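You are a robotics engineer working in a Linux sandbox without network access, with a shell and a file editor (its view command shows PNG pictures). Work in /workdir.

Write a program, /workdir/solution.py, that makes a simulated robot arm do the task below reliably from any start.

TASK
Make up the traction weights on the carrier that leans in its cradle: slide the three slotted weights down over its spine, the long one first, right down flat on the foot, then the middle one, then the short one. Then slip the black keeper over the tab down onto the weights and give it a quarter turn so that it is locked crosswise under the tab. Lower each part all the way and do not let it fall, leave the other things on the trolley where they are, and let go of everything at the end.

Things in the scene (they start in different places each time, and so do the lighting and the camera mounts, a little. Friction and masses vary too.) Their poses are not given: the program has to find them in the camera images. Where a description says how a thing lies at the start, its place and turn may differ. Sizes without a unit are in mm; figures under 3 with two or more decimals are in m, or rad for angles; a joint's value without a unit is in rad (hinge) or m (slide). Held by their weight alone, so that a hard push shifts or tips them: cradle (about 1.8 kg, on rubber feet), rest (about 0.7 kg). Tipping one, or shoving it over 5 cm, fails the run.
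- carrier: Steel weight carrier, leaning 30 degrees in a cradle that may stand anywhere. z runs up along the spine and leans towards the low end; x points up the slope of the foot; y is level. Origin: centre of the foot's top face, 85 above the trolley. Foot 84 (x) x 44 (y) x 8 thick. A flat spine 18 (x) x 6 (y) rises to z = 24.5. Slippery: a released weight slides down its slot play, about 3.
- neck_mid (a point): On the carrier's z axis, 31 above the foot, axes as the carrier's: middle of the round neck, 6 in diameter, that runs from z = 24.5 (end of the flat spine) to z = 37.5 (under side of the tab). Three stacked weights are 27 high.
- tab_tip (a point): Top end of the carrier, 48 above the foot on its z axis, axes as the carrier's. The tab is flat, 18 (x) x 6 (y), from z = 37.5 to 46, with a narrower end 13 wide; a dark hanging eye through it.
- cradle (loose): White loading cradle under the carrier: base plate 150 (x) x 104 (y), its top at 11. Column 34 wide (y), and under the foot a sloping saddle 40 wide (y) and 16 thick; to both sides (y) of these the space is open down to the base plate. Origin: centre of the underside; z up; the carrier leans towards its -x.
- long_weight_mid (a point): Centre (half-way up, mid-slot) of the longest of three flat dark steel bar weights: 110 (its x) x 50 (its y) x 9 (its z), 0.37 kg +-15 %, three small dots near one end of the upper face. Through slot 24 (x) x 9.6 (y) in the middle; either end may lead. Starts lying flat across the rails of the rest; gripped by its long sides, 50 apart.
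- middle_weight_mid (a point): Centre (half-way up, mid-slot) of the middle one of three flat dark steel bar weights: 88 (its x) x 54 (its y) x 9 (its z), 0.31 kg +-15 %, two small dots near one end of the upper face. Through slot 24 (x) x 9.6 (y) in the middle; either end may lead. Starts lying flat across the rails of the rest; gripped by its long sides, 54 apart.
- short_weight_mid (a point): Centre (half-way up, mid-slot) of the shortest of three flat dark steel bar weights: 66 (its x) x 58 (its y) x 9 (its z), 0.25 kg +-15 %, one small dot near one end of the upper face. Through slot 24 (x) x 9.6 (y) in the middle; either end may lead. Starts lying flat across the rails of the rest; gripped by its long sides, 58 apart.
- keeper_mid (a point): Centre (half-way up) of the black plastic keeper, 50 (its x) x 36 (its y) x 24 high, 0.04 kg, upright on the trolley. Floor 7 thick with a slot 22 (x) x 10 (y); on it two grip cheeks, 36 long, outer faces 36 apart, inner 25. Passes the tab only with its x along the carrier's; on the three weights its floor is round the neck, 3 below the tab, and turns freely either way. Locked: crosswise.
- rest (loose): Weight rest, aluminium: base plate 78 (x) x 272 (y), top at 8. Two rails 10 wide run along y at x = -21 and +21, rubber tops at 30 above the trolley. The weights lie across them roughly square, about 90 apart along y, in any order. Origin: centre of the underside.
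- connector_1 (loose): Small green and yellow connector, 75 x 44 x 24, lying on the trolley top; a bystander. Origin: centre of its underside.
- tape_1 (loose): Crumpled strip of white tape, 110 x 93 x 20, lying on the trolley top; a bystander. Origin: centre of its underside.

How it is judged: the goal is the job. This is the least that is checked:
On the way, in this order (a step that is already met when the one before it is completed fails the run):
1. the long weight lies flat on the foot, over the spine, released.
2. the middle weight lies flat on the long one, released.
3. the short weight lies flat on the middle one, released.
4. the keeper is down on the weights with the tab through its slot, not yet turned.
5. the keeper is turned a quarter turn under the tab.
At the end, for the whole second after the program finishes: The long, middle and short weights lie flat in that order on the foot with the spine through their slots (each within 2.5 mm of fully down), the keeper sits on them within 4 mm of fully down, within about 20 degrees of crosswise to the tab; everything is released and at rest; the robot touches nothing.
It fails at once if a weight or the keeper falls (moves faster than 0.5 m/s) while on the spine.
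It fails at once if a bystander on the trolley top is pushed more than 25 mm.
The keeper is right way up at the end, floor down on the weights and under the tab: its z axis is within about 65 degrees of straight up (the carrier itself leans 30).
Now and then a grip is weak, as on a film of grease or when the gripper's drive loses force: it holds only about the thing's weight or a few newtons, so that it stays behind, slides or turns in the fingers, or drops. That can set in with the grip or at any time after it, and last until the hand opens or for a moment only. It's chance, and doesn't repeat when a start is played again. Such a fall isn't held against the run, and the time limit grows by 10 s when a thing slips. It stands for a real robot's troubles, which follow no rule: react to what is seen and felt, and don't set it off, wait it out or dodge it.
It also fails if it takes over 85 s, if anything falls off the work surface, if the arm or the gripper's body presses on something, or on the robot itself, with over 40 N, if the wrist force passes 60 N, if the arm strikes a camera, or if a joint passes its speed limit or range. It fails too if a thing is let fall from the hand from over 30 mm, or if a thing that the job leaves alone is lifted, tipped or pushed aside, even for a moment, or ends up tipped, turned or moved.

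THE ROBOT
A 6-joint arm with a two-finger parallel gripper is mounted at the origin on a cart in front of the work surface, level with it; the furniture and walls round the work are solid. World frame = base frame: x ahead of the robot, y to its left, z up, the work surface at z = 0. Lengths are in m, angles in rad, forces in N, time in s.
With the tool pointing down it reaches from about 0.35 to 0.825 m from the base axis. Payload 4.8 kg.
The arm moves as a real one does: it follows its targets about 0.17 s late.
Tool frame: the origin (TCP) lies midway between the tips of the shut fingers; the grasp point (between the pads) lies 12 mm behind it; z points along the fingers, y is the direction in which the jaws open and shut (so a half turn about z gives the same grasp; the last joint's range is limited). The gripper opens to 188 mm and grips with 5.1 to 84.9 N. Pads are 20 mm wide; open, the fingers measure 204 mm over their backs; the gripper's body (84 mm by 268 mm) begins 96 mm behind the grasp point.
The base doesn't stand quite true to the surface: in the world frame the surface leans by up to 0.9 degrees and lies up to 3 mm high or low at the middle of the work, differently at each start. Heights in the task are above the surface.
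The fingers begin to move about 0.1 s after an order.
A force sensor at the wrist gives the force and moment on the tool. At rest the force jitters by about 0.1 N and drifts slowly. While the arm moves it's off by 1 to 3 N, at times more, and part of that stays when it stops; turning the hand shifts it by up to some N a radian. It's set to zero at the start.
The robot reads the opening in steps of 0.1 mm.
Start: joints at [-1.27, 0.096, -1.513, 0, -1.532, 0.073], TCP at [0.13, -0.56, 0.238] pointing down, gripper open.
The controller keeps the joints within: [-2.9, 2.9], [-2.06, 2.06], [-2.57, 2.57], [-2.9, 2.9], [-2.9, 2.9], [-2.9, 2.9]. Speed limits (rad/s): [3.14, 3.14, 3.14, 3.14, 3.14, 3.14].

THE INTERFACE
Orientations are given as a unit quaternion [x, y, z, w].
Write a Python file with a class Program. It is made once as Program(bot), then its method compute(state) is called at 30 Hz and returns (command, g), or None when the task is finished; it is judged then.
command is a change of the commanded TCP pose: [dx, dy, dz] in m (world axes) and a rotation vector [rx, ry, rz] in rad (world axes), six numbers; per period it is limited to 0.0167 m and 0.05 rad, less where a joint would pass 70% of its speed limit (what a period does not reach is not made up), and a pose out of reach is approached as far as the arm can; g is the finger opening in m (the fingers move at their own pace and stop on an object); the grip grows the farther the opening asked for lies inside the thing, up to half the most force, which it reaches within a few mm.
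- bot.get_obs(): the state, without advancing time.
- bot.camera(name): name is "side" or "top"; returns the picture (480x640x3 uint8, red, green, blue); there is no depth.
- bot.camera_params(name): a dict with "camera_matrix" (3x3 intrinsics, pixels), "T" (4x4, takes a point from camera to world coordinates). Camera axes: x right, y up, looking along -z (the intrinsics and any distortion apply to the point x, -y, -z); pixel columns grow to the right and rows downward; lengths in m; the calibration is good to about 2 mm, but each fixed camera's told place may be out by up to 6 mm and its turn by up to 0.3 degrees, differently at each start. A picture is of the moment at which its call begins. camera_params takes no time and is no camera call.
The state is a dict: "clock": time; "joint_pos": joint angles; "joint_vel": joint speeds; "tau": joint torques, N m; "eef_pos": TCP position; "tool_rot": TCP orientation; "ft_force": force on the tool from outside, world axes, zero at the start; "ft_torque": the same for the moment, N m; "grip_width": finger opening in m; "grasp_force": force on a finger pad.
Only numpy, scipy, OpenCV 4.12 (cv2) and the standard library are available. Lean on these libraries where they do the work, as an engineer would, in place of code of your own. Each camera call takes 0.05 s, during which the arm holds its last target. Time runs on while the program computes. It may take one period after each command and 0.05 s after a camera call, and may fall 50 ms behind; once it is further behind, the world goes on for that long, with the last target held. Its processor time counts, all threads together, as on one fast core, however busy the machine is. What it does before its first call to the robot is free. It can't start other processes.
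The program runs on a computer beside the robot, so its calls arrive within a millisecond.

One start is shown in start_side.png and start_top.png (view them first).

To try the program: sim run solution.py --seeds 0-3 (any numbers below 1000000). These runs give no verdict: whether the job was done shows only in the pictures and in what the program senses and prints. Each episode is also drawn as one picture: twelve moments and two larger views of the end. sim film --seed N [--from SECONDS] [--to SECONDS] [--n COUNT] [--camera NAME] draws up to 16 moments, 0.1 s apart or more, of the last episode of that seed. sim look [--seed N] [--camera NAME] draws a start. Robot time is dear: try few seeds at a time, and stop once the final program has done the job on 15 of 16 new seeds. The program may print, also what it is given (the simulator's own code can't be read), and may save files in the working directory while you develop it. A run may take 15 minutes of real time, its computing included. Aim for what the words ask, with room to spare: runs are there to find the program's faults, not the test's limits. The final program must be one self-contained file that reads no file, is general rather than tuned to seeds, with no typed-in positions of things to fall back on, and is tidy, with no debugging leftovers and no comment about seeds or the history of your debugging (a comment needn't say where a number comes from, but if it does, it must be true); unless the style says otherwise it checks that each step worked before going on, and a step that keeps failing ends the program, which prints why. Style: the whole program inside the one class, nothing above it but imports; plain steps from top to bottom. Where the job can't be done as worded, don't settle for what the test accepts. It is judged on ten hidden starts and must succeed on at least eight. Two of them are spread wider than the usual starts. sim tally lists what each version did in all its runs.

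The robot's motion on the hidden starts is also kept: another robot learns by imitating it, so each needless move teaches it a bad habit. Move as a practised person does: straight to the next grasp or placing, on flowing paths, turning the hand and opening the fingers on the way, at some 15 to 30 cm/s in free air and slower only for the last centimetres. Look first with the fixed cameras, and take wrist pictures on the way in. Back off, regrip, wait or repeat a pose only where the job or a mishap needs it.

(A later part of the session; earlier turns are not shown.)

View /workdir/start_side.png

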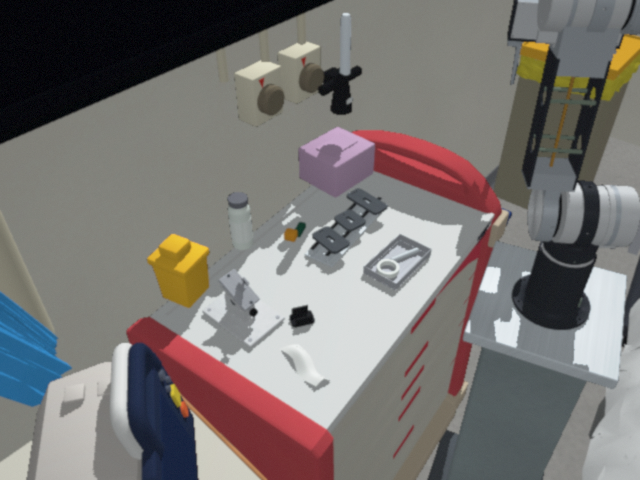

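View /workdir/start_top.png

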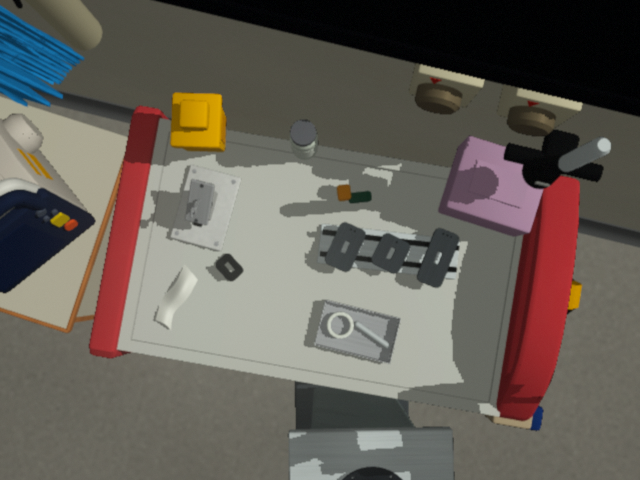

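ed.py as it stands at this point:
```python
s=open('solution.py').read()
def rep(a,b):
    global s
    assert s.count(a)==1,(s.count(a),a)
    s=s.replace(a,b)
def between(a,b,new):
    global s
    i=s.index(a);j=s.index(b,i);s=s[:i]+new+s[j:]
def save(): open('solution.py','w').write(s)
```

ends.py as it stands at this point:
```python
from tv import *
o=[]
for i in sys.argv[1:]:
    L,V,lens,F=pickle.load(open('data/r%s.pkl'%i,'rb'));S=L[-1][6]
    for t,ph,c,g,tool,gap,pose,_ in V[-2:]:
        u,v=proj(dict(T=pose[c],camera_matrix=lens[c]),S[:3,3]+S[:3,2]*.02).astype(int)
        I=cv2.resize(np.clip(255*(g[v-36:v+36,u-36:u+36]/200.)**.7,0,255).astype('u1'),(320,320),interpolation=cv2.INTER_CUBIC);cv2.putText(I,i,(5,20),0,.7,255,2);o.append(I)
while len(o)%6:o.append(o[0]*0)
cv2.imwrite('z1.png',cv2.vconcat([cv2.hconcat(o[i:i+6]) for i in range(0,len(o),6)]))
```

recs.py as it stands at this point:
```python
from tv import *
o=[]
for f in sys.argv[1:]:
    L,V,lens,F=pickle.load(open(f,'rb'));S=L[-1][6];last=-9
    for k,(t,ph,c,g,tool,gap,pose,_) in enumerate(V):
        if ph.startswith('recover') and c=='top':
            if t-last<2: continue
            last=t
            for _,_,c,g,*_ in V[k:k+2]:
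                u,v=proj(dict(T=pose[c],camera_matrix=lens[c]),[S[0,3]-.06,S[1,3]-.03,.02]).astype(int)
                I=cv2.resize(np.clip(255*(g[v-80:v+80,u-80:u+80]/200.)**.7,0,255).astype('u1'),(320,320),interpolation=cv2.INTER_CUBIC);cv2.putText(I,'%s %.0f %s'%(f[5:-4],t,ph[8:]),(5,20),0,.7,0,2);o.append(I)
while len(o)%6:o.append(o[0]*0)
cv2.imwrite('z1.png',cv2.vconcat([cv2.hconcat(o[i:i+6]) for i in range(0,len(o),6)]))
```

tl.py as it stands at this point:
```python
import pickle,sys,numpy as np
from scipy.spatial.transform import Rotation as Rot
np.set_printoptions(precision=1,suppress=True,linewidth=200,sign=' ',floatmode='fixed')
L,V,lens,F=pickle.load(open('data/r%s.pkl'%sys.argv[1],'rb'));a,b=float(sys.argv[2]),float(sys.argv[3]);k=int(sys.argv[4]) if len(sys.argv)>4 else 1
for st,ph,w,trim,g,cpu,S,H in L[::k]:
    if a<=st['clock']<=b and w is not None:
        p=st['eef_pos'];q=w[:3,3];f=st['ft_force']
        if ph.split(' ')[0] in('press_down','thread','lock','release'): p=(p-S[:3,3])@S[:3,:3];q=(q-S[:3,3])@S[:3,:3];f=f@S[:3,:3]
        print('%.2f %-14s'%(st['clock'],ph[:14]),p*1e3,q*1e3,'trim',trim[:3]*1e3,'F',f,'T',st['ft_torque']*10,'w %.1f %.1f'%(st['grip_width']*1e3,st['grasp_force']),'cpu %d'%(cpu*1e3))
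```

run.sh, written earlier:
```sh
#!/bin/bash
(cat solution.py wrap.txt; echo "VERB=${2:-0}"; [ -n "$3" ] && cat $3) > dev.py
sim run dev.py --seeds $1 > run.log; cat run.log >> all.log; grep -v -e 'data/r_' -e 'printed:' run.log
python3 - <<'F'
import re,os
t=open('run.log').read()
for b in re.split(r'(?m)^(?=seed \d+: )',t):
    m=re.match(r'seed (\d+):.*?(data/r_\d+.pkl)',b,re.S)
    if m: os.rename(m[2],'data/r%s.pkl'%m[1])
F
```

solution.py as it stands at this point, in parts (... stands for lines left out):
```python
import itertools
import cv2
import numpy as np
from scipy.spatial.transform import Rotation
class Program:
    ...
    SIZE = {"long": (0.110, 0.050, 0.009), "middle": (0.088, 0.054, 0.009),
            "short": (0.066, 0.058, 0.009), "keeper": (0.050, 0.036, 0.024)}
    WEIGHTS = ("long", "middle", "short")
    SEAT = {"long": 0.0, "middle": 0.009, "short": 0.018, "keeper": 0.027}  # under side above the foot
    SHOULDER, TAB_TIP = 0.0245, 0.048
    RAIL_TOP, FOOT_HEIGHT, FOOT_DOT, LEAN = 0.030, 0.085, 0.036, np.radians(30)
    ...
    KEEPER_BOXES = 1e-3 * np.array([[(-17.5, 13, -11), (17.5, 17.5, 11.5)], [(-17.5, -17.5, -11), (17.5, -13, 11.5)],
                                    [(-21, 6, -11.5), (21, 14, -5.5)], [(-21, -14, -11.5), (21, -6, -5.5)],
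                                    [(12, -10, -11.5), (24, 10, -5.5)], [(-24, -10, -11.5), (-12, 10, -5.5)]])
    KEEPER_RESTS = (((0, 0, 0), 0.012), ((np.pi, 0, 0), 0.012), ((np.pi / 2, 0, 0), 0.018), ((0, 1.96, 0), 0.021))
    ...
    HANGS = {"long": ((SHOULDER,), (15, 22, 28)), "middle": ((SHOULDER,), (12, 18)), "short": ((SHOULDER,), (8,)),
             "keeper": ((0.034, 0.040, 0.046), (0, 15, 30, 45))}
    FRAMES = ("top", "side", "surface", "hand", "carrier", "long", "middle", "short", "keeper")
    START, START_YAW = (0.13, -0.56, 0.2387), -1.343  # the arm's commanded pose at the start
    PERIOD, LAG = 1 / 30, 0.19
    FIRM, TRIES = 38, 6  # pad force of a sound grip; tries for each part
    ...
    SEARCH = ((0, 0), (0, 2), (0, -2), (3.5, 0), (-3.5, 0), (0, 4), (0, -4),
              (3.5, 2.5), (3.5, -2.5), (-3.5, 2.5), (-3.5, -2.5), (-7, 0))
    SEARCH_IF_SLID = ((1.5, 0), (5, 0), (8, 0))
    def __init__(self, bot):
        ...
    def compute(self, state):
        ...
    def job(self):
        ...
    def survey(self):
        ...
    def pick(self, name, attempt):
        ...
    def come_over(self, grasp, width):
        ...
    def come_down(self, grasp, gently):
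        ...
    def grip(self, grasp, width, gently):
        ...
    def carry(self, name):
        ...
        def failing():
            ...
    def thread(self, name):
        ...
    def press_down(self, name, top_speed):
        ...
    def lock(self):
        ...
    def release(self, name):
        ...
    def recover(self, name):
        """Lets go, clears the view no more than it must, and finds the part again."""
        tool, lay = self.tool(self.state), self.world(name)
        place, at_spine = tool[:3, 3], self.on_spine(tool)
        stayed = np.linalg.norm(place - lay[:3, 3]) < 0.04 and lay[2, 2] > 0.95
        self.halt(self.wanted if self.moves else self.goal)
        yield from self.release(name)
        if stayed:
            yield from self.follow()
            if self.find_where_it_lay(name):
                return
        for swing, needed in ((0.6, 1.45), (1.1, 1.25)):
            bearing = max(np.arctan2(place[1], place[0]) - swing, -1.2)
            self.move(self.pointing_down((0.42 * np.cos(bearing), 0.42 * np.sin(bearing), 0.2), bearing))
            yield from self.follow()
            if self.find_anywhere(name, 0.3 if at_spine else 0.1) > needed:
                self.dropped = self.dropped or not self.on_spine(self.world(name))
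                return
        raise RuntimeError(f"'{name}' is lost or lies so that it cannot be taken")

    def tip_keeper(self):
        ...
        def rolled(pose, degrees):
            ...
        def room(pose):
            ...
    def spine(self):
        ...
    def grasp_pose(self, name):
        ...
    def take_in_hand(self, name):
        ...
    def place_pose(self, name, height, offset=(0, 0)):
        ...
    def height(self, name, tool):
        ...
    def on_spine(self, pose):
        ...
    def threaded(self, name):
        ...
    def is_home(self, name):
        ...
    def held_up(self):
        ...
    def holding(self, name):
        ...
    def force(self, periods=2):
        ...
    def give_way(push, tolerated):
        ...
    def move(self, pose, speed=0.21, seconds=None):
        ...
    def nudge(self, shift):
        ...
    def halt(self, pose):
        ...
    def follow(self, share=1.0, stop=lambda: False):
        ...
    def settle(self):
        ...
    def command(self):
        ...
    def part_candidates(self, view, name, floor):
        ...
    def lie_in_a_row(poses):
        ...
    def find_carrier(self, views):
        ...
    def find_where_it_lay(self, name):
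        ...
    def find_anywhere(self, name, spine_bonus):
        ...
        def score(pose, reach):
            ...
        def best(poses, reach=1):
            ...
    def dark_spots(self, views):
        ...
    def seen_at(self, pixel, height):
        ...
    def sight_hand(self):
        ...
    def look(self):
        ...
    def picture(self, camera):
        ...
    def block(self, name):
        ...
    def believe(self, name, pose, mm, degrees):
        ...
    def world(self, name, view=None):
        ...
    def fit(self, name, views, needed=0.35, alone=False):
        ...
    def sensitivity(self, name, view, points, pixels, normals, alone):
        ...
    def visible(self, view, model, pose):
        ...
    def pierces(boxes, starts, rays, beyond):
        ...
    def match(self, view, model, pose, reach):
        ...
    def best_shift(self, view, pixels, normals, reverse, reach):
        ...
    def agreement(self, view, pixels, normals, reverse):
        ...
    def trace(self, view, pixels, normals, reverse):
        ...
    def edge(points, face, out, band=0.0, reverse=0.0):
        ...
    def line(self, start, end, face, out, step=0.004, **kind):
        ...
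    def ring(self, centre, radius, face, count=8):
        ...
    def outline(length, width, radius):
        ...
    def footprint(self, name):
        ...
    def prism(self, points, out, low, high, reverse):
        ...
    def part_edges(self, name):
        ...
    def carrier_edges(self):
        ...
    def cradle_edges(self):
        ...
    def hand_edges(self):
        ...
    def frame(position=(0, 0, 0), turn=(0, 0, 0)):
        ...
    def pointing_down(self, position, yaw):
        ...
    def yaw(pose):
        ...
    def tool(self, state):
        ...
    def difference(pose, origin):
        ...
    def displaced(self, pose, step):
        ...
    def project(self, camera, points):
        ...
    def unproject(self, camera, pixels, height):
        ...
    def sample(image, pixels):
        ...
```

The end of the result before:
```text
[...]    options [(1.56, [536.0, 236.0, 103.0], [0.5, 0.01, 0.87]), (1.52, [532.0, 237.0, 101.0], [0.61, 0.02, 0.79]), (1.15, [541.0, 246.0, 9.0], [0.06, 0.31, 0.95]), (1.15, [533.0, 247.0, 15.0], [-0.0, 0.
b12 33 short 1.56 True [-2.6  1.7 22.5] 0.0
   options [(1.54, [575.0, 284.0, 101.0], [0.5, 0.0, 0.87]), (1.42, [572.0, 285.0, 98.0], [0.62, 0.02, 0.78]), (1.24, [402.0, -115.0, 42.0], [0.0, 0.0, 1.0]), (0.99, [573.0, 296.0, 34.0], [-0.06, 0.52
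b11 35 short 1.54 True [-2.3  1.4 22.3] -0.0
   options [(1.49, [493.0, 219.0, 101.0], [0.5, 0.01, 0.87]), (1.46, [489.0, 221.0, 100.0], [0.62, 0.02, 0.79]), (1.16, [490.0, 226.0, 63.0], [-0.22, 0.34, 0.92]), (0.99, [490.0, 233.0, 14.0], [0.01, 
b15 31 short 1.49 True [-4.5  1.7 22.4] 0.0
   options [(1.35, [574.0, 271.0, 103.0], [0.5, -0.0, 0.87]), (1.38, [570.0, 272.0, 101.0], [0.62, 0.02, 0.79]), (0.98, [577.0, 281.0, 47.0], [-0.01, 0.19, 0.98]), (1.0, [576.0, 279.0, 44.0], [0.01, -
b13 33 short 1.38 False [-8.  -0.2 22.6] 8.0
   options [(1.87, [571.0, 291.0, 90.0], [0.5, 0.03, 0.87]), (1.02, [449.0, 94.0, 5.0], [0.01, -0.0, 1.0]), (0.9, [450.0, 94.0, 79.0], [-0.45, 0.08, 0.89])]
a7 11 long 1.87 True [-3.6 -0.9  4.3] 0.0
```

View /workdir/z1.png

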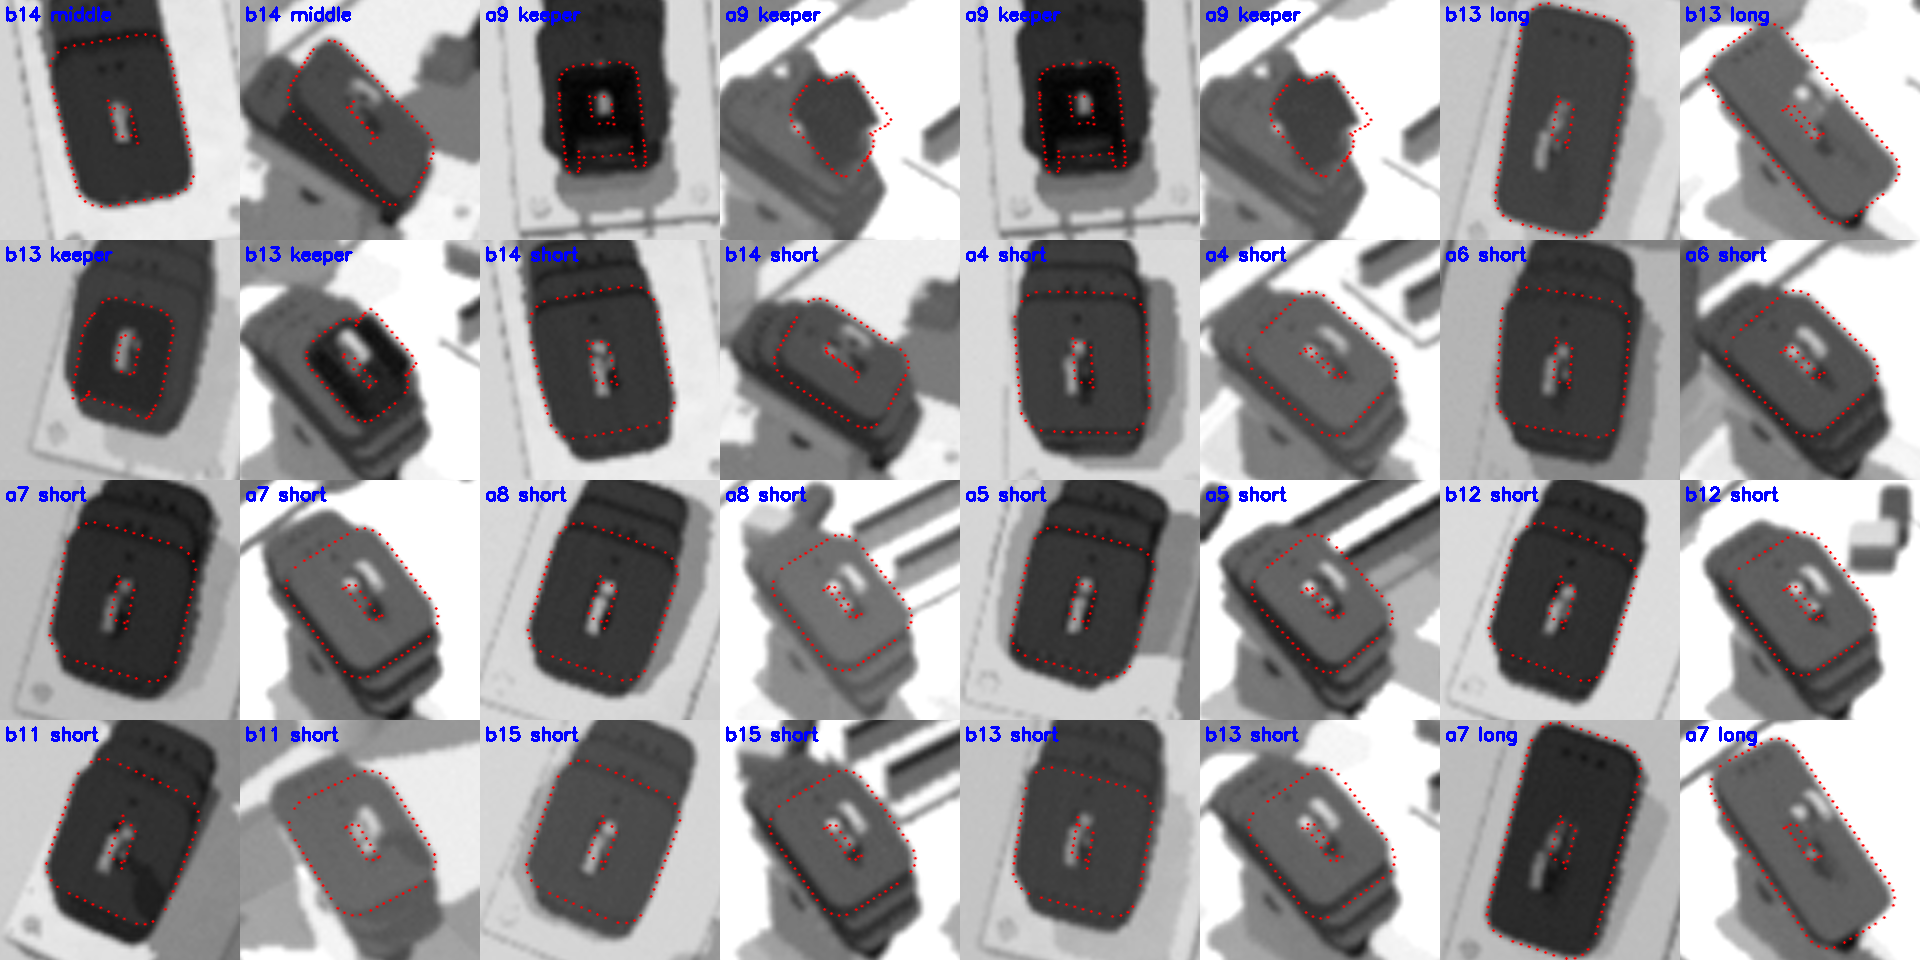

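```bash
cd /workdir; python3 - <<'E'
from ed import *
rep("0.3 if at_spine else 0.1","0.4 if at_spine else 0.15")
rep("> 0.96)","> 0.9)")
save()
s=open('drop.txt').read().replace("st['clock']-s.t0>s.D[ph[1]]","ph[0]=='press_down' and s.height(ph[1],s.tool(st))<s.D[ph[1]]")
open('d2.txt','w').write(s+"SALT=2;WHEN=(.030,.058);PARTS=('middle','short','keeper')\n")
E
./run.sh 16-19 0 d2.txt | cut -c1-230; python3 ends.py 16 17 18 19
```

View /workdir/z1.png

```text
seed 16: ran (51.73 s, 1.23 s of it while the program computed)
  peaks (forces smoothed over 0.04 s; joint_speed as a share of its limit): {'wrist_N': 21.8, 'joint_speed': 0.48}
    9.99 press_down long -> -0.6 xy [-0.  -0.1] F [-3.3 -0.1  2.8]
    16.12    DROP press_down middle [535. 236. 128.]
    16.26    WEAK press_down middle f 0.0 [538. 236. 125.]
    16.49 press_down middle -> None xy [0.9 0.2] F [-0.1  0.9 -1.3]
    16.49 thread middle -> it slipped from the fingers w 48.2 f 0.0
    middle: it slipped from the fingers
       options [(1.76, [551.0, 233.0, 96.0], [0.5, 0.03, 0.87]), (1.57, [541.0, 235.0, 98.0], [0.72, 0.04, 0.7]), (1.36, [580.0, 18.0, 46.0], [-0.02, 0.66, 0.75]), (1.24, [552.0, 240.0, 28.0], [0.23, 0.38, 0.9]), (1.18, [553.0, 24
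    25.33    DROP press_down short [542. 235. 116.]
    25.47    WEAK press_down short f 0.0 [544. 234. 113.]
    25.67 press_down short -> 5.2 xy [0.7 0. ] F [-0.8  0.5  1.6]
    31.20    DROP press_down keeper [530. 238. 138.]
    31.33    WEAK press_down keeper f 0.0 [532. 237. 134.]
    31.57 press_down keeper -> 12.4 xy [ 0.4 -0.1] F [-1.2 -1.1  6.6]
    32.90 press_down keeper -> 12.4 xy [ 1.2 -0.8] F [-3.3 -1.9  7.9]
    34.17 press_down keeper -> 12.9 xy [4.4 1.9] F [-3.4  0.2  3.4]
    35.60 press_down keeper -> 12.5 xy [6.1 0.8] F [-11.   -1.3   4.3]
    36.97 press_down keeper -> 11.3 xy [1.9 2.9] F [ 0.  -2.   9.7]
    38.27 press_down keeper -> 11.6 xy [ 1.2 -1.2] F [6.1 2.1 3.6]
    39.47 press_down keeper -> 11.5 xy [ 1.5 -1. ] F [3.9 0.9 3. ]
    40.87 press_down keeper -> 11.4 xy [1.3 0.9] F [ 7.3 -0.8  8.1]
    42.13 press_down keeper -> 11.6 xy [1.2 1.9] F [ 8.4 -1.3  5.2]
    43.47 press_down keeper -> 11.5 xy [ 1.3 -1.2] F [5.8 1.  3.2]
    44.67 press_down keeper -> 11.5 xy [ 1.3 -0.3] F [ 5.7 -0.6  4.5]
    46.00 press_down keeper -> 11.4 xy [ 1.9 -1. ] F [-0.5 -1.5  6.1]
    47.37 press_down keeper -> 11.5 xy [1.3 2.3] F [ 6.3 -0.9  5.9]
    48.73 press_down keeper -> 11.5 xy [1.3 0.3] F [6.4 0.5 6.4]
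    50.07 press_down keeper -> 12.6 xy [-0.   0.8] F [18.6 -2.9  3.9]
    Stopped: 'keeper' will not go down the spine
seed 17: ran (53.16 s, 1.66 s of it while the program computed)
  peaks (forces smoothed over 0.04 s; joint_speed as a share of its limit): {'wrist_N': 23.95, 'joint_speed': 0.58}
    9.60 press_down long -> 1.2 xy [-0.7 -0.6] F [-3.9 -0.8  1.8]
    15.33    DROP press_down middle [570. 205. 137.]
    15.47    WEAK press_down middle f 0.0 [572. 204. 133.]
    15.70 press_down middle -> None xy [ 0.8 -0.3] F [-0.7  0.1 -1.3]
    15.70 thread middle -> it slipped from the fingers w 48.2 f 0.0
    middle: it slipped from the fingers
    17.97   fit middle top False ([0.32, 0.18], 14.9) 
       options [(1.71, [591.0, 201.0, 97.0], [0.5, 0.06, 0.87]), (1.59, [581.0, 204.0, 99.0], [0.71, 0.08, 0.7]), (1.32, [386.0, -214.0, 43.0], [0.22, 0.56, 0.8]), (1.28, [565.0, 11.0, 45.0], [0.02, 0.69, 0.72]), (1.09, [562.0, 15
    23.73    DROP press_down short [578. 203. 125.]
    23.87    WEAK press_down short f 0.0 [580. 202. 122.]
    24.10 press_down short -> None xy [ 0.4 -0.2] F [-0.5  0.1 -1.1]
    24.10 thread short -> it slipped from the fingers w 52.1 f 0.0
    short: it slipped from the fingers
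    26.37   fit short top False ([0.33, 0.12], 2.7) 
    26.37   fit short top False ([0.29, 0.1], 0.9) 
       options [(1.57, [587.0, 201.0, 105.0], [0.5, 0.02, 0.87]), (1.44, [580.0, 203.0, 103.0], [0.61, 0.05, 0.79]), (0.88, [620.0, 199.0, 40.0], [-0.01, 0.49, 0.87]), (0.89, [626.0, 205.0, 6.0], [0.01, -0.01, 1.0])]
    33.19    DROP press_down keeper [572. 204. 136.]
    33.33    WEAK press_down keeper f 0.0 [574. 204. 133.]
    33.52 press_down keeper -> 9.5 xy [-0.  -0.3] F [-1.5 -0.4  6. ]
    34.83 press_down keeper -> 9.6 xy [0.9 0.1] F [-1.3 -0.1  2.8]
    36.12 press_down keeper -> 9.5 xy [4.8 2.5] F [-2.4 -0.2  3. ]
    37.42 press_down keeper -> 9.6 xy [8.8 0.3] F [-1.7  0.1  2.9]
    38.73 press_down keeper -> 9.5 xy [0.  2.8] F [-1.3 -0.9  3.3]
    39.99 press_down keeper -> 9.6 xy [-0.1 -1.6] F [-0.4  1.9  3.1]
    41.23 press_down keeper -> 9.6 xy [ 1.7 -1.4] F [-1.6  1.   3. ]
    42.52 press_down keeper -> 9.5 xy [-0.4  0.3] F [ 4.3 -1.1  7. ]
    43.73 press_down keeper -> 9.8 xy [-0.5  3.1] F [ 4.6 -4.3  2.7]
    45.09 press_down keeper -> 9.6 xy [-0.3 -1.6] F [1.6 1.  4.5]
    46.33 press_down keeper -> 9.6 xy [3.3 1.4] F [-1.8 -1.6  6.3]
    47.59 press_down keeper -> 9.6 xy [ 4.2 -1.9] F [-0.5  1.6  2.7]
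    48.89 press_down keeper -> 9.5 xy [-0.4  0.5] F [ 4.6 -2.5  8.9]
    50.19 press_down keeper -> 9.9 xy [-0.7  1.6] F [7.2 1.3 4.1]
    51.49 press_down keeper -> 11.1 xy [-1.9  1.4] F [13.7 -0.7  3. ]
    Stopped: 'keeper' will not go down the spine
seed 18: ran (52.18 s, 1.71 s of it while the program computed)
  peaks (forces smoothed over 0.04 s; joint_speed as a share of its limit): {'wrist_N': 23.3, 'joint_speed': 0.42}
    9.45 press_down long -> 0.2 xy [ 0.2 -0. ] F [-3.1 -1.1  5.5]
    16.42    DROP press_down middle [493. 216. 126.]
    16.55    WEAK press_down middle f 0.0 [496. 216. 122.]
    16.78 press_down middle -> None xy [0.5 0.1] F [-0.1 -0.9 -0.6]
    16.78 thread middle -> it slipped from the fingers w 48.2 f 0.0
    middle: it slipped from the fingers
       options [(1.81, [506.0, 215.0, 95.0], [0.5, -0.04, 0.87]), (1.51, [499.0, 215.0, 98.0], [0.73, -0.01, 0.68]), (1.26, [421.0, -159.0, 49.0], [0.15, 0.53, 0.83]), (1.07, [423.0, -158.0, 34.0], [-0.0, -0.0, 1.0]), (1.18, [497.
    23.94    DROP press_down short [489. 217. 134.]
    24.07    WEAK press_down short f 0.0 [491. 216. 131.]
    24.31 press_down short -> None xy [ 0.7 -0.1] F [ 0.1 -0.7  0.3]
    24.31 thread short -> it slipped from the fingers w 52.1 f 0.0
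    short: it slipped from the fingers
    26.34   fit short top False ([0.38, 0.19], 1.7) 
    26.34   fit short top False ([0.34, 0.18], 5.7) 
       options [(1.58, [503.0, 215.0, 103.0], [0.5, -0.03, 0.87]), (1.53, [499.0, 216.0, 102.0], [0.61, -0.0, 0.79]), (1.15, [275.0, -44.0, 16.0], [-0.15, 0.62, 0.77]), (0.98, [270.0, -50.0, 4.0], [-0.0, -0.0, 1.0])]
    32.41    DROP press_down keeper [488. 217. 136.]
    32.54    WEAK press_down keeper f 0.0 [490. 216. 132.]
    32.74 press_down keeper -> 10.5 xy [ 0.2 -0.3] F [-0.4 -1.3  5.6]
    34.04 press_down keeper -> 10.6 xy [1.6 0.2] F [-1.1 -3.3  9.6]
    35.31 press_down keeper -> 10.7 xy [5.4 0.9] F [-0.1 -1.4  4.1]
    36.61 press_down keeper -> 10.6 xy [8.9 0.3] F [-0.7 -2.8 10.3]
    37.84 press_down keeper -> 10.7 xy [0.6 0.8] F [-0.7 -1.8  6.3]
    39.11 press_down keeper -> 10.6 xy [ 0.1 -1.6] F [ 1.8 -0.9  3.8]
    40.34 press_down keeper -> 10.6 xy [1.1 1. ] F [-2.  -2.5  7.8]
    41.67 press_down keeper -> 10.7 xy [-0.2  1.1] F [ 4.7 -6.1  7.1]
    42.88 press_down keeper -> 11.3 xy [-0.7  1.4] F [ 5.2 -6.4  4.5]
    44.21 press_down keeper -> 10.6 xy [ 0.4 -2.8] F [-0.1 -2.6 10.1]
    45.41 press_down keeper -> 10.7 xy [3.2 1.2] F [-2.2 -3.7  8.5]
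    46.67 press_down keeper -> 10.7 xy [ 3.8 -2.2] F [-0.1 -1.4  3.9]
    47.94 press_down keeper -> 11.3 xy [-0.7  1.3] F [ 5.7 -5.9  4.9]
    49.24 press_down keeper -> 11.2 xy [-0.7  0.7] F [ 7.1 -1.3  4.5]
    50.51 press_down keeper -> 12.8 xy [-2.   1.2] F [12.8 -2.8  4.7]
    Stopped: 'keeper' will not go down the spine
seed 19: ran (42.73 s, 2.02 s of it while the program computed)
  peaks (forces smoothed over 0.04 s; joint_speed as a share of its limit): {'wrist_N': 28.73, 'joint_speed': 0.57}
    10.34 press_down long -> 0.3 xy [0.2 0.2] F [-3.6 -1.   1. ]
    16.71    DROP press_down middle [431. 315. 113.]
    16.84    WEAK press_down middle f 0.0 [433. 314. 110.]
    17.07 press_down middle -> None xy [0.5 0.3] F [-1.3  0.  -1.6]
    17.07 thread middle -> it slipped from the fingers w 48.2 f 0.0
    middle: it slipped from the fingers
    19.24   fit middle top False ([0.41, 0.19], 19.1) 
    19.24   fit middle top False ([0.28, 0.12], 8.6) 
       options [(1.73, [437.0, 309.0, 95.0], [0.5, 0.01, 0.87]), (1.39, [432.0, 312.0, 98.0], [0.74, -0.04, 0.68]), (1.18, [554.0, -63.0, 26.0], [0.05, -0.26, 0.96]), (1.18, [555.0, -65.0, 15.0], [0.0, 0.0, 1.0])]
    24.82    DROP press_down short [422. 318. 131.]
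    24.96    WEAK press_down short f 0.0 [424. 318. 128.]
    25.19 press_down short -> None xy [ 0.5 -3.8] F [-1.3 -3.   0.4]
    25.19 thread short -> it slipped from the fingers w 52.2 f 2.2
    short: it slipped from the fingers
    27.23   fit short top False ([0.34, 0.19], 22.3) 
    27.23   fit short top False ([0.25, 0.18], 6.4) 
       options [(1.19, [450.0, 175.0, 38.0], [-0.55, 0.28, 0.78]), (1.05, [701.0, -376.0, 10.0], [-0.03, 0.2, 0.98]), (1.07, [702.0, -378.0, 3.0], [-0.0, -0.0, 1.0]), (1.07, [450.0, 173.0, 35.0], [0.0, -0.0, 1.0])]
    28.72   fit short top False ([0.31, 0.19], 19.9) 
       options [(1.31, [434.0, 311.0, 104.0], [0.5, 0.01, 0.87]), (1.28, [317.0, -18.0, 8.0], [-0.08, -0.16, 0.98]), (1.27, [318.0, -19.0, 4.0], [-0.0, -0.0, 1.0]), (0.98, [702.0, -372.0, 26.0], [-0.04, 0.55, 0.83]), (0.97, [701.0
    34.73 press_down keeper -> 20.6 xy [ 0. -0.] F [-2.8 -0.6  4.9]
    36.09 press_down keeper -> 21.5 xy [-0.6  5.1] F [-1.  -0.   4.6]
    37.79    DROP press_down keeper [424. 315. 127.]
    37.92    WEAK press_down keeper f 0.0 [425. 315. 124.]
    38.19 press_down keeper -> 3.8 xy [ 0.5 -2.3] F [-1.6 -0.7  4.7]
seed 16 drawn, picture: /workdir/pics/film_49_16.png
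seed 17 drawn, picture: /workdir/pics/film_49_17.png
seed 18 drawn, picture: /workdir/pics/film_49_18.png
seed 19 drawn, picture: /workdir/pics/film_49_19.png
4 run
```

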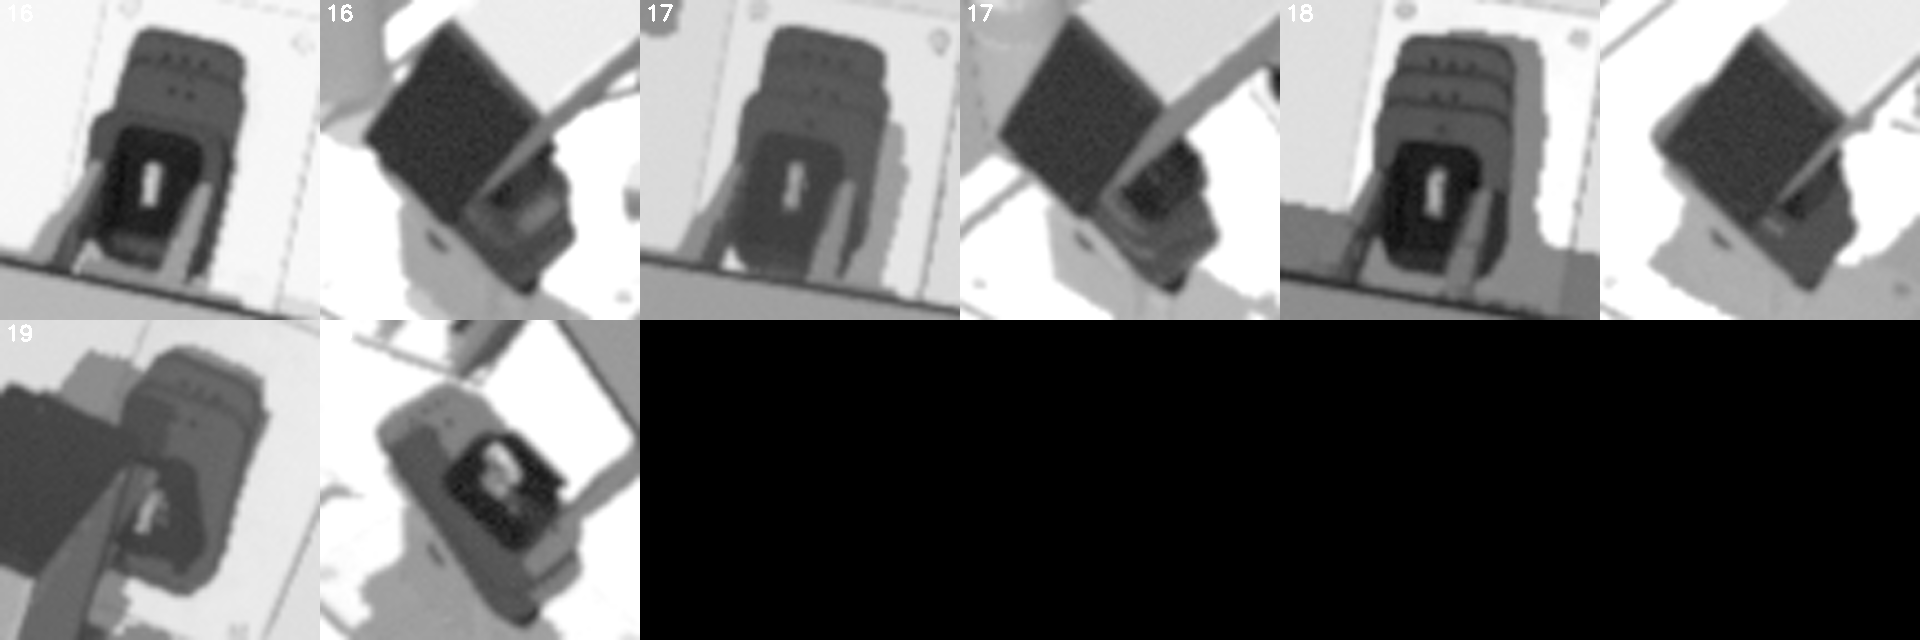

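```bash
cd /workdir; cp data/r19.pkl keep/c19.pkl; python3 recs.py keep/c19.pkl; python3 tl.py 19 23.6 25.6 3|cut -c1-180;  python3 tl.py 19 33.6 38.3 4|cut -c1-180
```

View /workdir/z1.png

```text
23.66 carry short    [ 427.4  289.9  156.4] [ 414.3  315.8  152.3] trim [ 0.4  0.4 -0.4] F [-0.7  0.6 -5.0] T [ 4.1  8.0  0.3] w 57.5 42.4 cpu 0
23.76 carry short    [ 418.1  306.7  153.5] [ 411.1  322.4  152.3] trim [ 0.4  0.4 -0.4] F [-1.0  0.6 -4.2] T [ 4.1  9.9  0.0] w 57.5 42.4 cpu 0
23.96 thread short   [-1.5  0.7 79.4] [-0.7 -0.0 77.4] trim [ 0.4  0.4 -0.4] F [-2.8  0.2 -3.4] T [ 4.7  9.4  0.5] w 57.5 42.4 cpu 0
24.06 thread short   [-2.1  1.5 79.3] [-0.7 -0.0 75.2] trim [ 0.4  0.4 -0.4] F [-2.7  0.4 -3.9] T [ 4.3  9.1  0.2] w 57.5 42.4 cpu 0
24.16 thread short   [-2.0  1.3 78.0] [-0.6 -0.0 71.2] trim [ 0.5  0.3 -0.4] F [-1.9  0.6 -4.5] T [ 3.9  8.7  0.1] w 57.5 42.4 cpu 0
24.26 press_down sho [-2.0  1.3 76.0] [-0.6 -0.0 66.5] trim [ 0.6  0.1 -0.4] F [-2.8 -0.1 -3.7] T [ 3.9  9.3 -0.2] w 57.5 42.4 cpu 0
24.36 press_down sho [-0.7  2.8 73.2] [-0.5 -0.0 61.6] trim [ 0.6 -0.1 -0.6] F [-2.5  0.4 -4.2] T [ 4.3  8.9  0.1] w 57.5 42.4 cpu 1
24.46 press_down sho [-0.2  2.5 67.9] [-0.5 -0.0 58.6] trim [ 0.6 -0.3 -0.7] F [-2.1  0.3 -4.3] T [ 4.2  8.8  0.2] w 57.5 42.4 cpu 1
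24.56 press_down sho [-0.4  1.1 62.4] [-0.5 -0.0 55.6] trim [ 0.6 -0.4 -0.8] F [-2.2  0.6 -4.7] T [ 4.1  9.0 -0.1] w 57.5 42.4 cpu 0
24.66 press_down sho [-0.3  0.5 58.3] [-0.5 -0.0 52.6] trim [ 0.5 -0.4 -0.8] F [-2.2  0.5 -4.7] T [ 4.1  8.9  0.0] w 57.5 42.4 cpu 1
24.76 press_down sho [-0.3  0.1 54.7] [-0.5 -0.0 49.6] trim [ 0.5 -0.4 -0.8] F [-2.1  0.1 -4.2] T [ 4.2  8.8  0.1] w 57.5 42.4 cpu 0
24.86 press_down sho [-0.4 -0.2 51.5] [-0.5 -0.0 46.6] trim [ 0.5 -0.4 -0.7] F [-2.4  0.2 -3.9] T [ 4.1  9.0  0.2] w 57.5 42.4 cpu 0
24.96 press_down sho [-0.1 -0.0 48.8] [-0.5 -0.0 43.6] trim [ 0.4 -0.4 -0.7] F [-1.7  0.4 -1.1] T [ 3.2  6.2  0.3] w 58.7 0.0 cpu 0
25.06 press_down sho [  0.5   0.2  46.0] [-0.5 -0.0 40.6] trim [ 0.3 -0.4 -0.7] F [-1.5  0.3 -0.5] T [ 2.9  6.0  0.0] w 59.8 0.0 cpu 1
25.16 press_down sho [ 0.0 -1.1 42.7] [-0.5 -0.0 37.6] trim [ 0.3 -0.3 -0.7] F [-1.5  0.0 -0.9] T [ 1.2  9.0 -1.6] w 57.2 1.0 cpu 0
25.26 release short  [-0.4 -4.3 40.8] [-0.5 -0.0 37.6] trim [ 0.4  0.0 -0.7] F [-5.1 -7.5 16.1] T [-8.5 21.3 -7.8] w 47.7 13.5 cpu 0
25.36 release short  [-0.1 -1.7 38.0] [-0.5 -0.0 37.6] trim [ 0.5  0.3 -0.8] F [-1.9 -0.8 -2.1] T [ 2.2  6.6 -0.4] w 55.2 0.1 cpu 0
25.46 release short  [ 1.2 -0.0 36.3] [-0.5 -0.0 38.3] trim [ 0.4  0.3 -0.8] F [-1.4  0.7 -1.9] T [ 3.1  5.6  0.3] w 77.2 0.0 cpu 0
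25.56 release short  [ 1.7 -0.8 35.5] [-0.5 -0.0 48.3] trim [ 0.2  0.5 -0.8] F [-1.3 -0.1 -1.6] T [ 2.7  6.0 -0.2] w 90.2 0.0 cpu 1
33.69 thread keeper  [ 3.1 -3.9 85.2] [ 0.2 -0.1 86.5] trim [ 0.1  0.1 -0.5] F [-0.7 -0.3 -2.1] T [ 3.5  5.9  0.4] w 35.7 42.4 cpu 0
33.83 thread keeper  [ 1.1 -1.5 86.0] [ 0.1 -0.1 82.9] trim [ 0.1  0.1 -0.5] F [-1.2  0.1 -1.6] T [ 2.8  6.4 -0.1] w 35.7 42.4 cpu 0
33.96 thread keeper  [ 0.3 -0.5 83.9] [ 0.0 -0.0 77.3] trim [ 0.0  0.2 -0.4] F [-0.8 -0.1 -1.8] T [ 2.9  6.1  0.1] w 35.7 42.4 cpu 0
34.09 press_down kee [-1.5  0.6 79.8] [-0.0 -0.0 70.3] trim [ 0.1  0.1 -0.3] F [-1.5  0.5 -1.7] T [ 3.2  6.6  0.0] w 35.7 42.4 cpu 0
34.23 press_down kee [-1.6  0.5 73.4] [-0.0  0.0 66.2] trim [ 0.1  0.1 -0.3] F [-1.3  0.7 -2.3] T [ 3.1  6.4 -0.0] w 35.7 42.4 cpu 0
34.36 press_down kee [-1.2  0.4 68.3] [-0.0  0.0 62.2] trim [ 0.2  0.1 -0.3] F [-1.2  0.2 -1.7] T [ 2.9  6.3  0.0] w 35.7 42.4 cpu 0
34.49 press_down kee [-0.7  0.2 63.9] [-0.0  0.0 58.2] trim [ 0.2  0.0 -0.3] F [-0.9  0.3 -1.5] T [ 3.0  6.5  0.1] w 35.7 42.4 cpu 0
34.62 press_down kee [-0.3  0.0 59.7] [-0.0  0.0 54.2] trim [ 0.3 -0.0 -0.2] F [-1.4  0.6 -1.5] T [ 3.1  6.4 -0.0] w 35.7 42.4 cpu 1
34.76 thread keeper  [ 0.4 -0.5 56.2] [ 0.0 -0.0 58.4] trim [ 0.3 -0.0 -0.3] F [-1.6 -1.3  8.3] T [ 2.3  7.6 -0.7] w 35.7 42.5 cpu 0
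34.89 thread keeper  [ 1.5 -1.0 54.3] [ 0.0 -0.0 60.6] trim [ 0.3  0.1 -0.4] F [-0.6  0.2 -0.9] T [ 1.5  6.4 -0.9] w 35.7 42.4 cpu 0
35.02 thread keeper  [ 1.7 -2.9 53.9] [  0.0   0.0  60.9] trim [-0.1  0.5  0.1] F [-1.2  0.3 -1.6] T [ 3.4  6.2  0.3] w 35.7 42.4 cpu 0
35.16 thread keeper  [ 0.5 -3.2 55.6] [  0.0   0.5  60.9] trim [-0.3  1.1  0.6] F [-1.1  0.0 -1.7] T [ 2.9  6.5 -0.1] w 35.7 42.4 cpu 0
35.29 thread keeper  [ 0.1 -0.7 58.8] [  0.0   1.2  60.9] trim [-0.4  1.4  0.9] F [-1.8  0.5 -1.9] T [ 3.1  6.5  0.0] w 35.7 42.4 cpu 0
35.42 thread keeper  [-0.4  1.1 60.8] [-0.0  1.8 60.9] trim [-0.5  1.4  1.0] F [-0.9 -0.1 -2.0] T [ 3.1  6.4  0.0] w 35.7 42.4 cpu 0
35.56 thread keeper  [-0.4  2.3 61.9] [-0.0  2.0 60.9] trim [-0.4  1.3  1.0] F [-0.8  0.2 -1.5] T [ 3.1  6.4  0.1] w 35.7 42.4 cpu 0
35.69 press_down kee [-0.2  2.9 62.5] [-0.0  2.0 58.2] trim [-0.3  1.1  0.8] F [-0.8  0.3 -2.0] T [ 2.9  6.2  0.1] w 35.7 42.4 cpu 1
35.83 press_down kee [-0.2  3.0 62.5] [-0.0  2.0 55.5] trim [-0.2  1.0  0.6] F [-0.8 -0.1 -2.0] T [ 2.7  6.4 -0.1] w 35.7 42.4 cpu 0
35.96 press_down kee [-0.7  4.6 60.8] [-0.0  2.0 52.9] trim [-0.1  0.6  0.2] F [-0.8  0.3 -1.6] T [ 2.9  6.2  0.1] w 35.7 42.4 cpu 0
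36.09 thread keeper  [-0.6  5.1 58.7] [-0.6  5.1 58.9] trim [ 0.1  0.2 -0.2] F [-0.3  0.2  4.0] T [ 0.6  4.1 -0.8] w 35.7 42.4 cpu 0
36.23 thread keeper  [-1.6  5.3 58.5] [-0.6  5.1 61.0] trim [ 0.4 -0.4 -0.7] F [-1.9  0.1 11.2] T [ 1.1  7.4 -1.2] w 35.7 42.4 cpu 0
36.36 thread keeper  [-1.7  5.3 58.6] [-0.6  5.1 61.7] trim [ 0.5 -0.5 -0.7] F [-0.1  0.2  8.0] T [ 0.8  4.0 -0.5] w 35.7 42.4 cpu 0
36.49 thread keeper  [-1.8  5.3 58.7] [-0.5  3.8 61.7] trim [ 0.5 -0.5 -0.4] F [-0.2  0.0  5.9] T [ 0.6  3.6 -0.5] w 35.7 42.4 cpu 0
36.62 thread keeper  [-1.9  5.1 58.7] [-0.3  1.6 61.7] trim [ 0.4 -0.5 -0.0] F [-0.7  1.0  0.7] T [ 3.4  4.7  0.8] w 35.7 42.4 cpu 0
36.76 thread keeper  [-1.4  3.6 60.5] [-0.1 -0.7 61.7] trim [ 0.4 -0.6  0.3] F [-1.2  0.3 -1.3] T [ 3.1  6.2  0.1] w 35.7 42.4 cpu 0
36.89 thread keeper  [-0.5  1.6 62.0] [-0.0 -1.9 61.7] trim [ 0.4 -0.8  0.3] F [-1.1 -0.0 -1.4] T [ 3.0  6.4 -0.0] w 35.7 42.4 cpu 0
37.02 press_down kee [-0.6 -0.6 62.2] [-0.0 -2.0 59.7] trim [ 0.4 -0.9  0.3] F [-1.4 -0.1 -1.3] T [ 3.1  6.5  0.1] w 35.7 42.4 cpu 1
37.16 press_down kee [-0.1 -2.5 60.8] [-0.0 -2.0 57.1] trim [ 0.4 -1.0  0.3] F [-1.4  0.6 -1.9] T [ 2.9  6.5 -0.0] w 35.7 42.4 cpu 0
37.29 press_down kee [ 0.4 -3.4 58.9] [-0.0 -2.0 54.4] trim [ 0.5 -0.8  0.3] F [-1.0  0.1 -1.6] T [ 3.1  6.3 -0.1] w 35.7 42.4 cpu 1
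37.42 press_down kee [ 0.7 -2.8 57.1] [-0.0 -2.0 51.7] trim [ 0.5 -0.7  0.1] F [-0.8  0.4 -1.5] T [ 3.2  6.1  0.2] w 35.7 42.4 cpu 1
37.56 press_down kee [ 0.6 -2.8 53.6] [-0.0 -2.0 49.1] trim [ 0.6 -0.6 -0.0] F [-0.7  0.2 -1.7] T [ 3.0  6.3 -0.0] w 35.7 42.4 cpu 0
37.69 press_down kee [ 0.5 -2.7 50.3] [-0.0 -2.0 46.4] trim [ 0.6 -0.6 -0.1] F [-1.4  0.4 -1.7] T [ 3.0  6.3  0.1] w 35.7 42.4 cpu 0
37.83 press_down kee [ 0.4 -2.6 47.2] [-0.0 -2.0 43.7] trim [ 0.6 -0.5 -0.1] F [-1.3  0.2 -1.9] T [ 3.1  6.3  0.0] w 35.7 42.4 cpu 0
37.96 press_down kee [ 0.4 -2.4 44.5] [-0.0 -2.0 41.2] trim [ 0.5 -0.4 -0.1] F [-1.0  0.1 -1.4] T [ 3.0  5.8 -0.0] w 37.4 0.0 cpu 0
38.09 press_down kee [ 0.4 -2.3 41.9] [-0.0 -2.0 39.3] trim [ 0.5 -0.3 -0.1] F [-1.0  0.7 -1.5] T [ 2.8  6.0  0.0] w 38.0 0.0 cpu 0
38.23 lock           [ 0.6 -2.3 41.0] [ 0.6 -2.3 42.3] trim [ 0.5 -0.3 -0.2] F [-2.3 -0.8  8.2] T [ 2.4 10.3 -1.0] w 35.4 42.5 cpu 0
```

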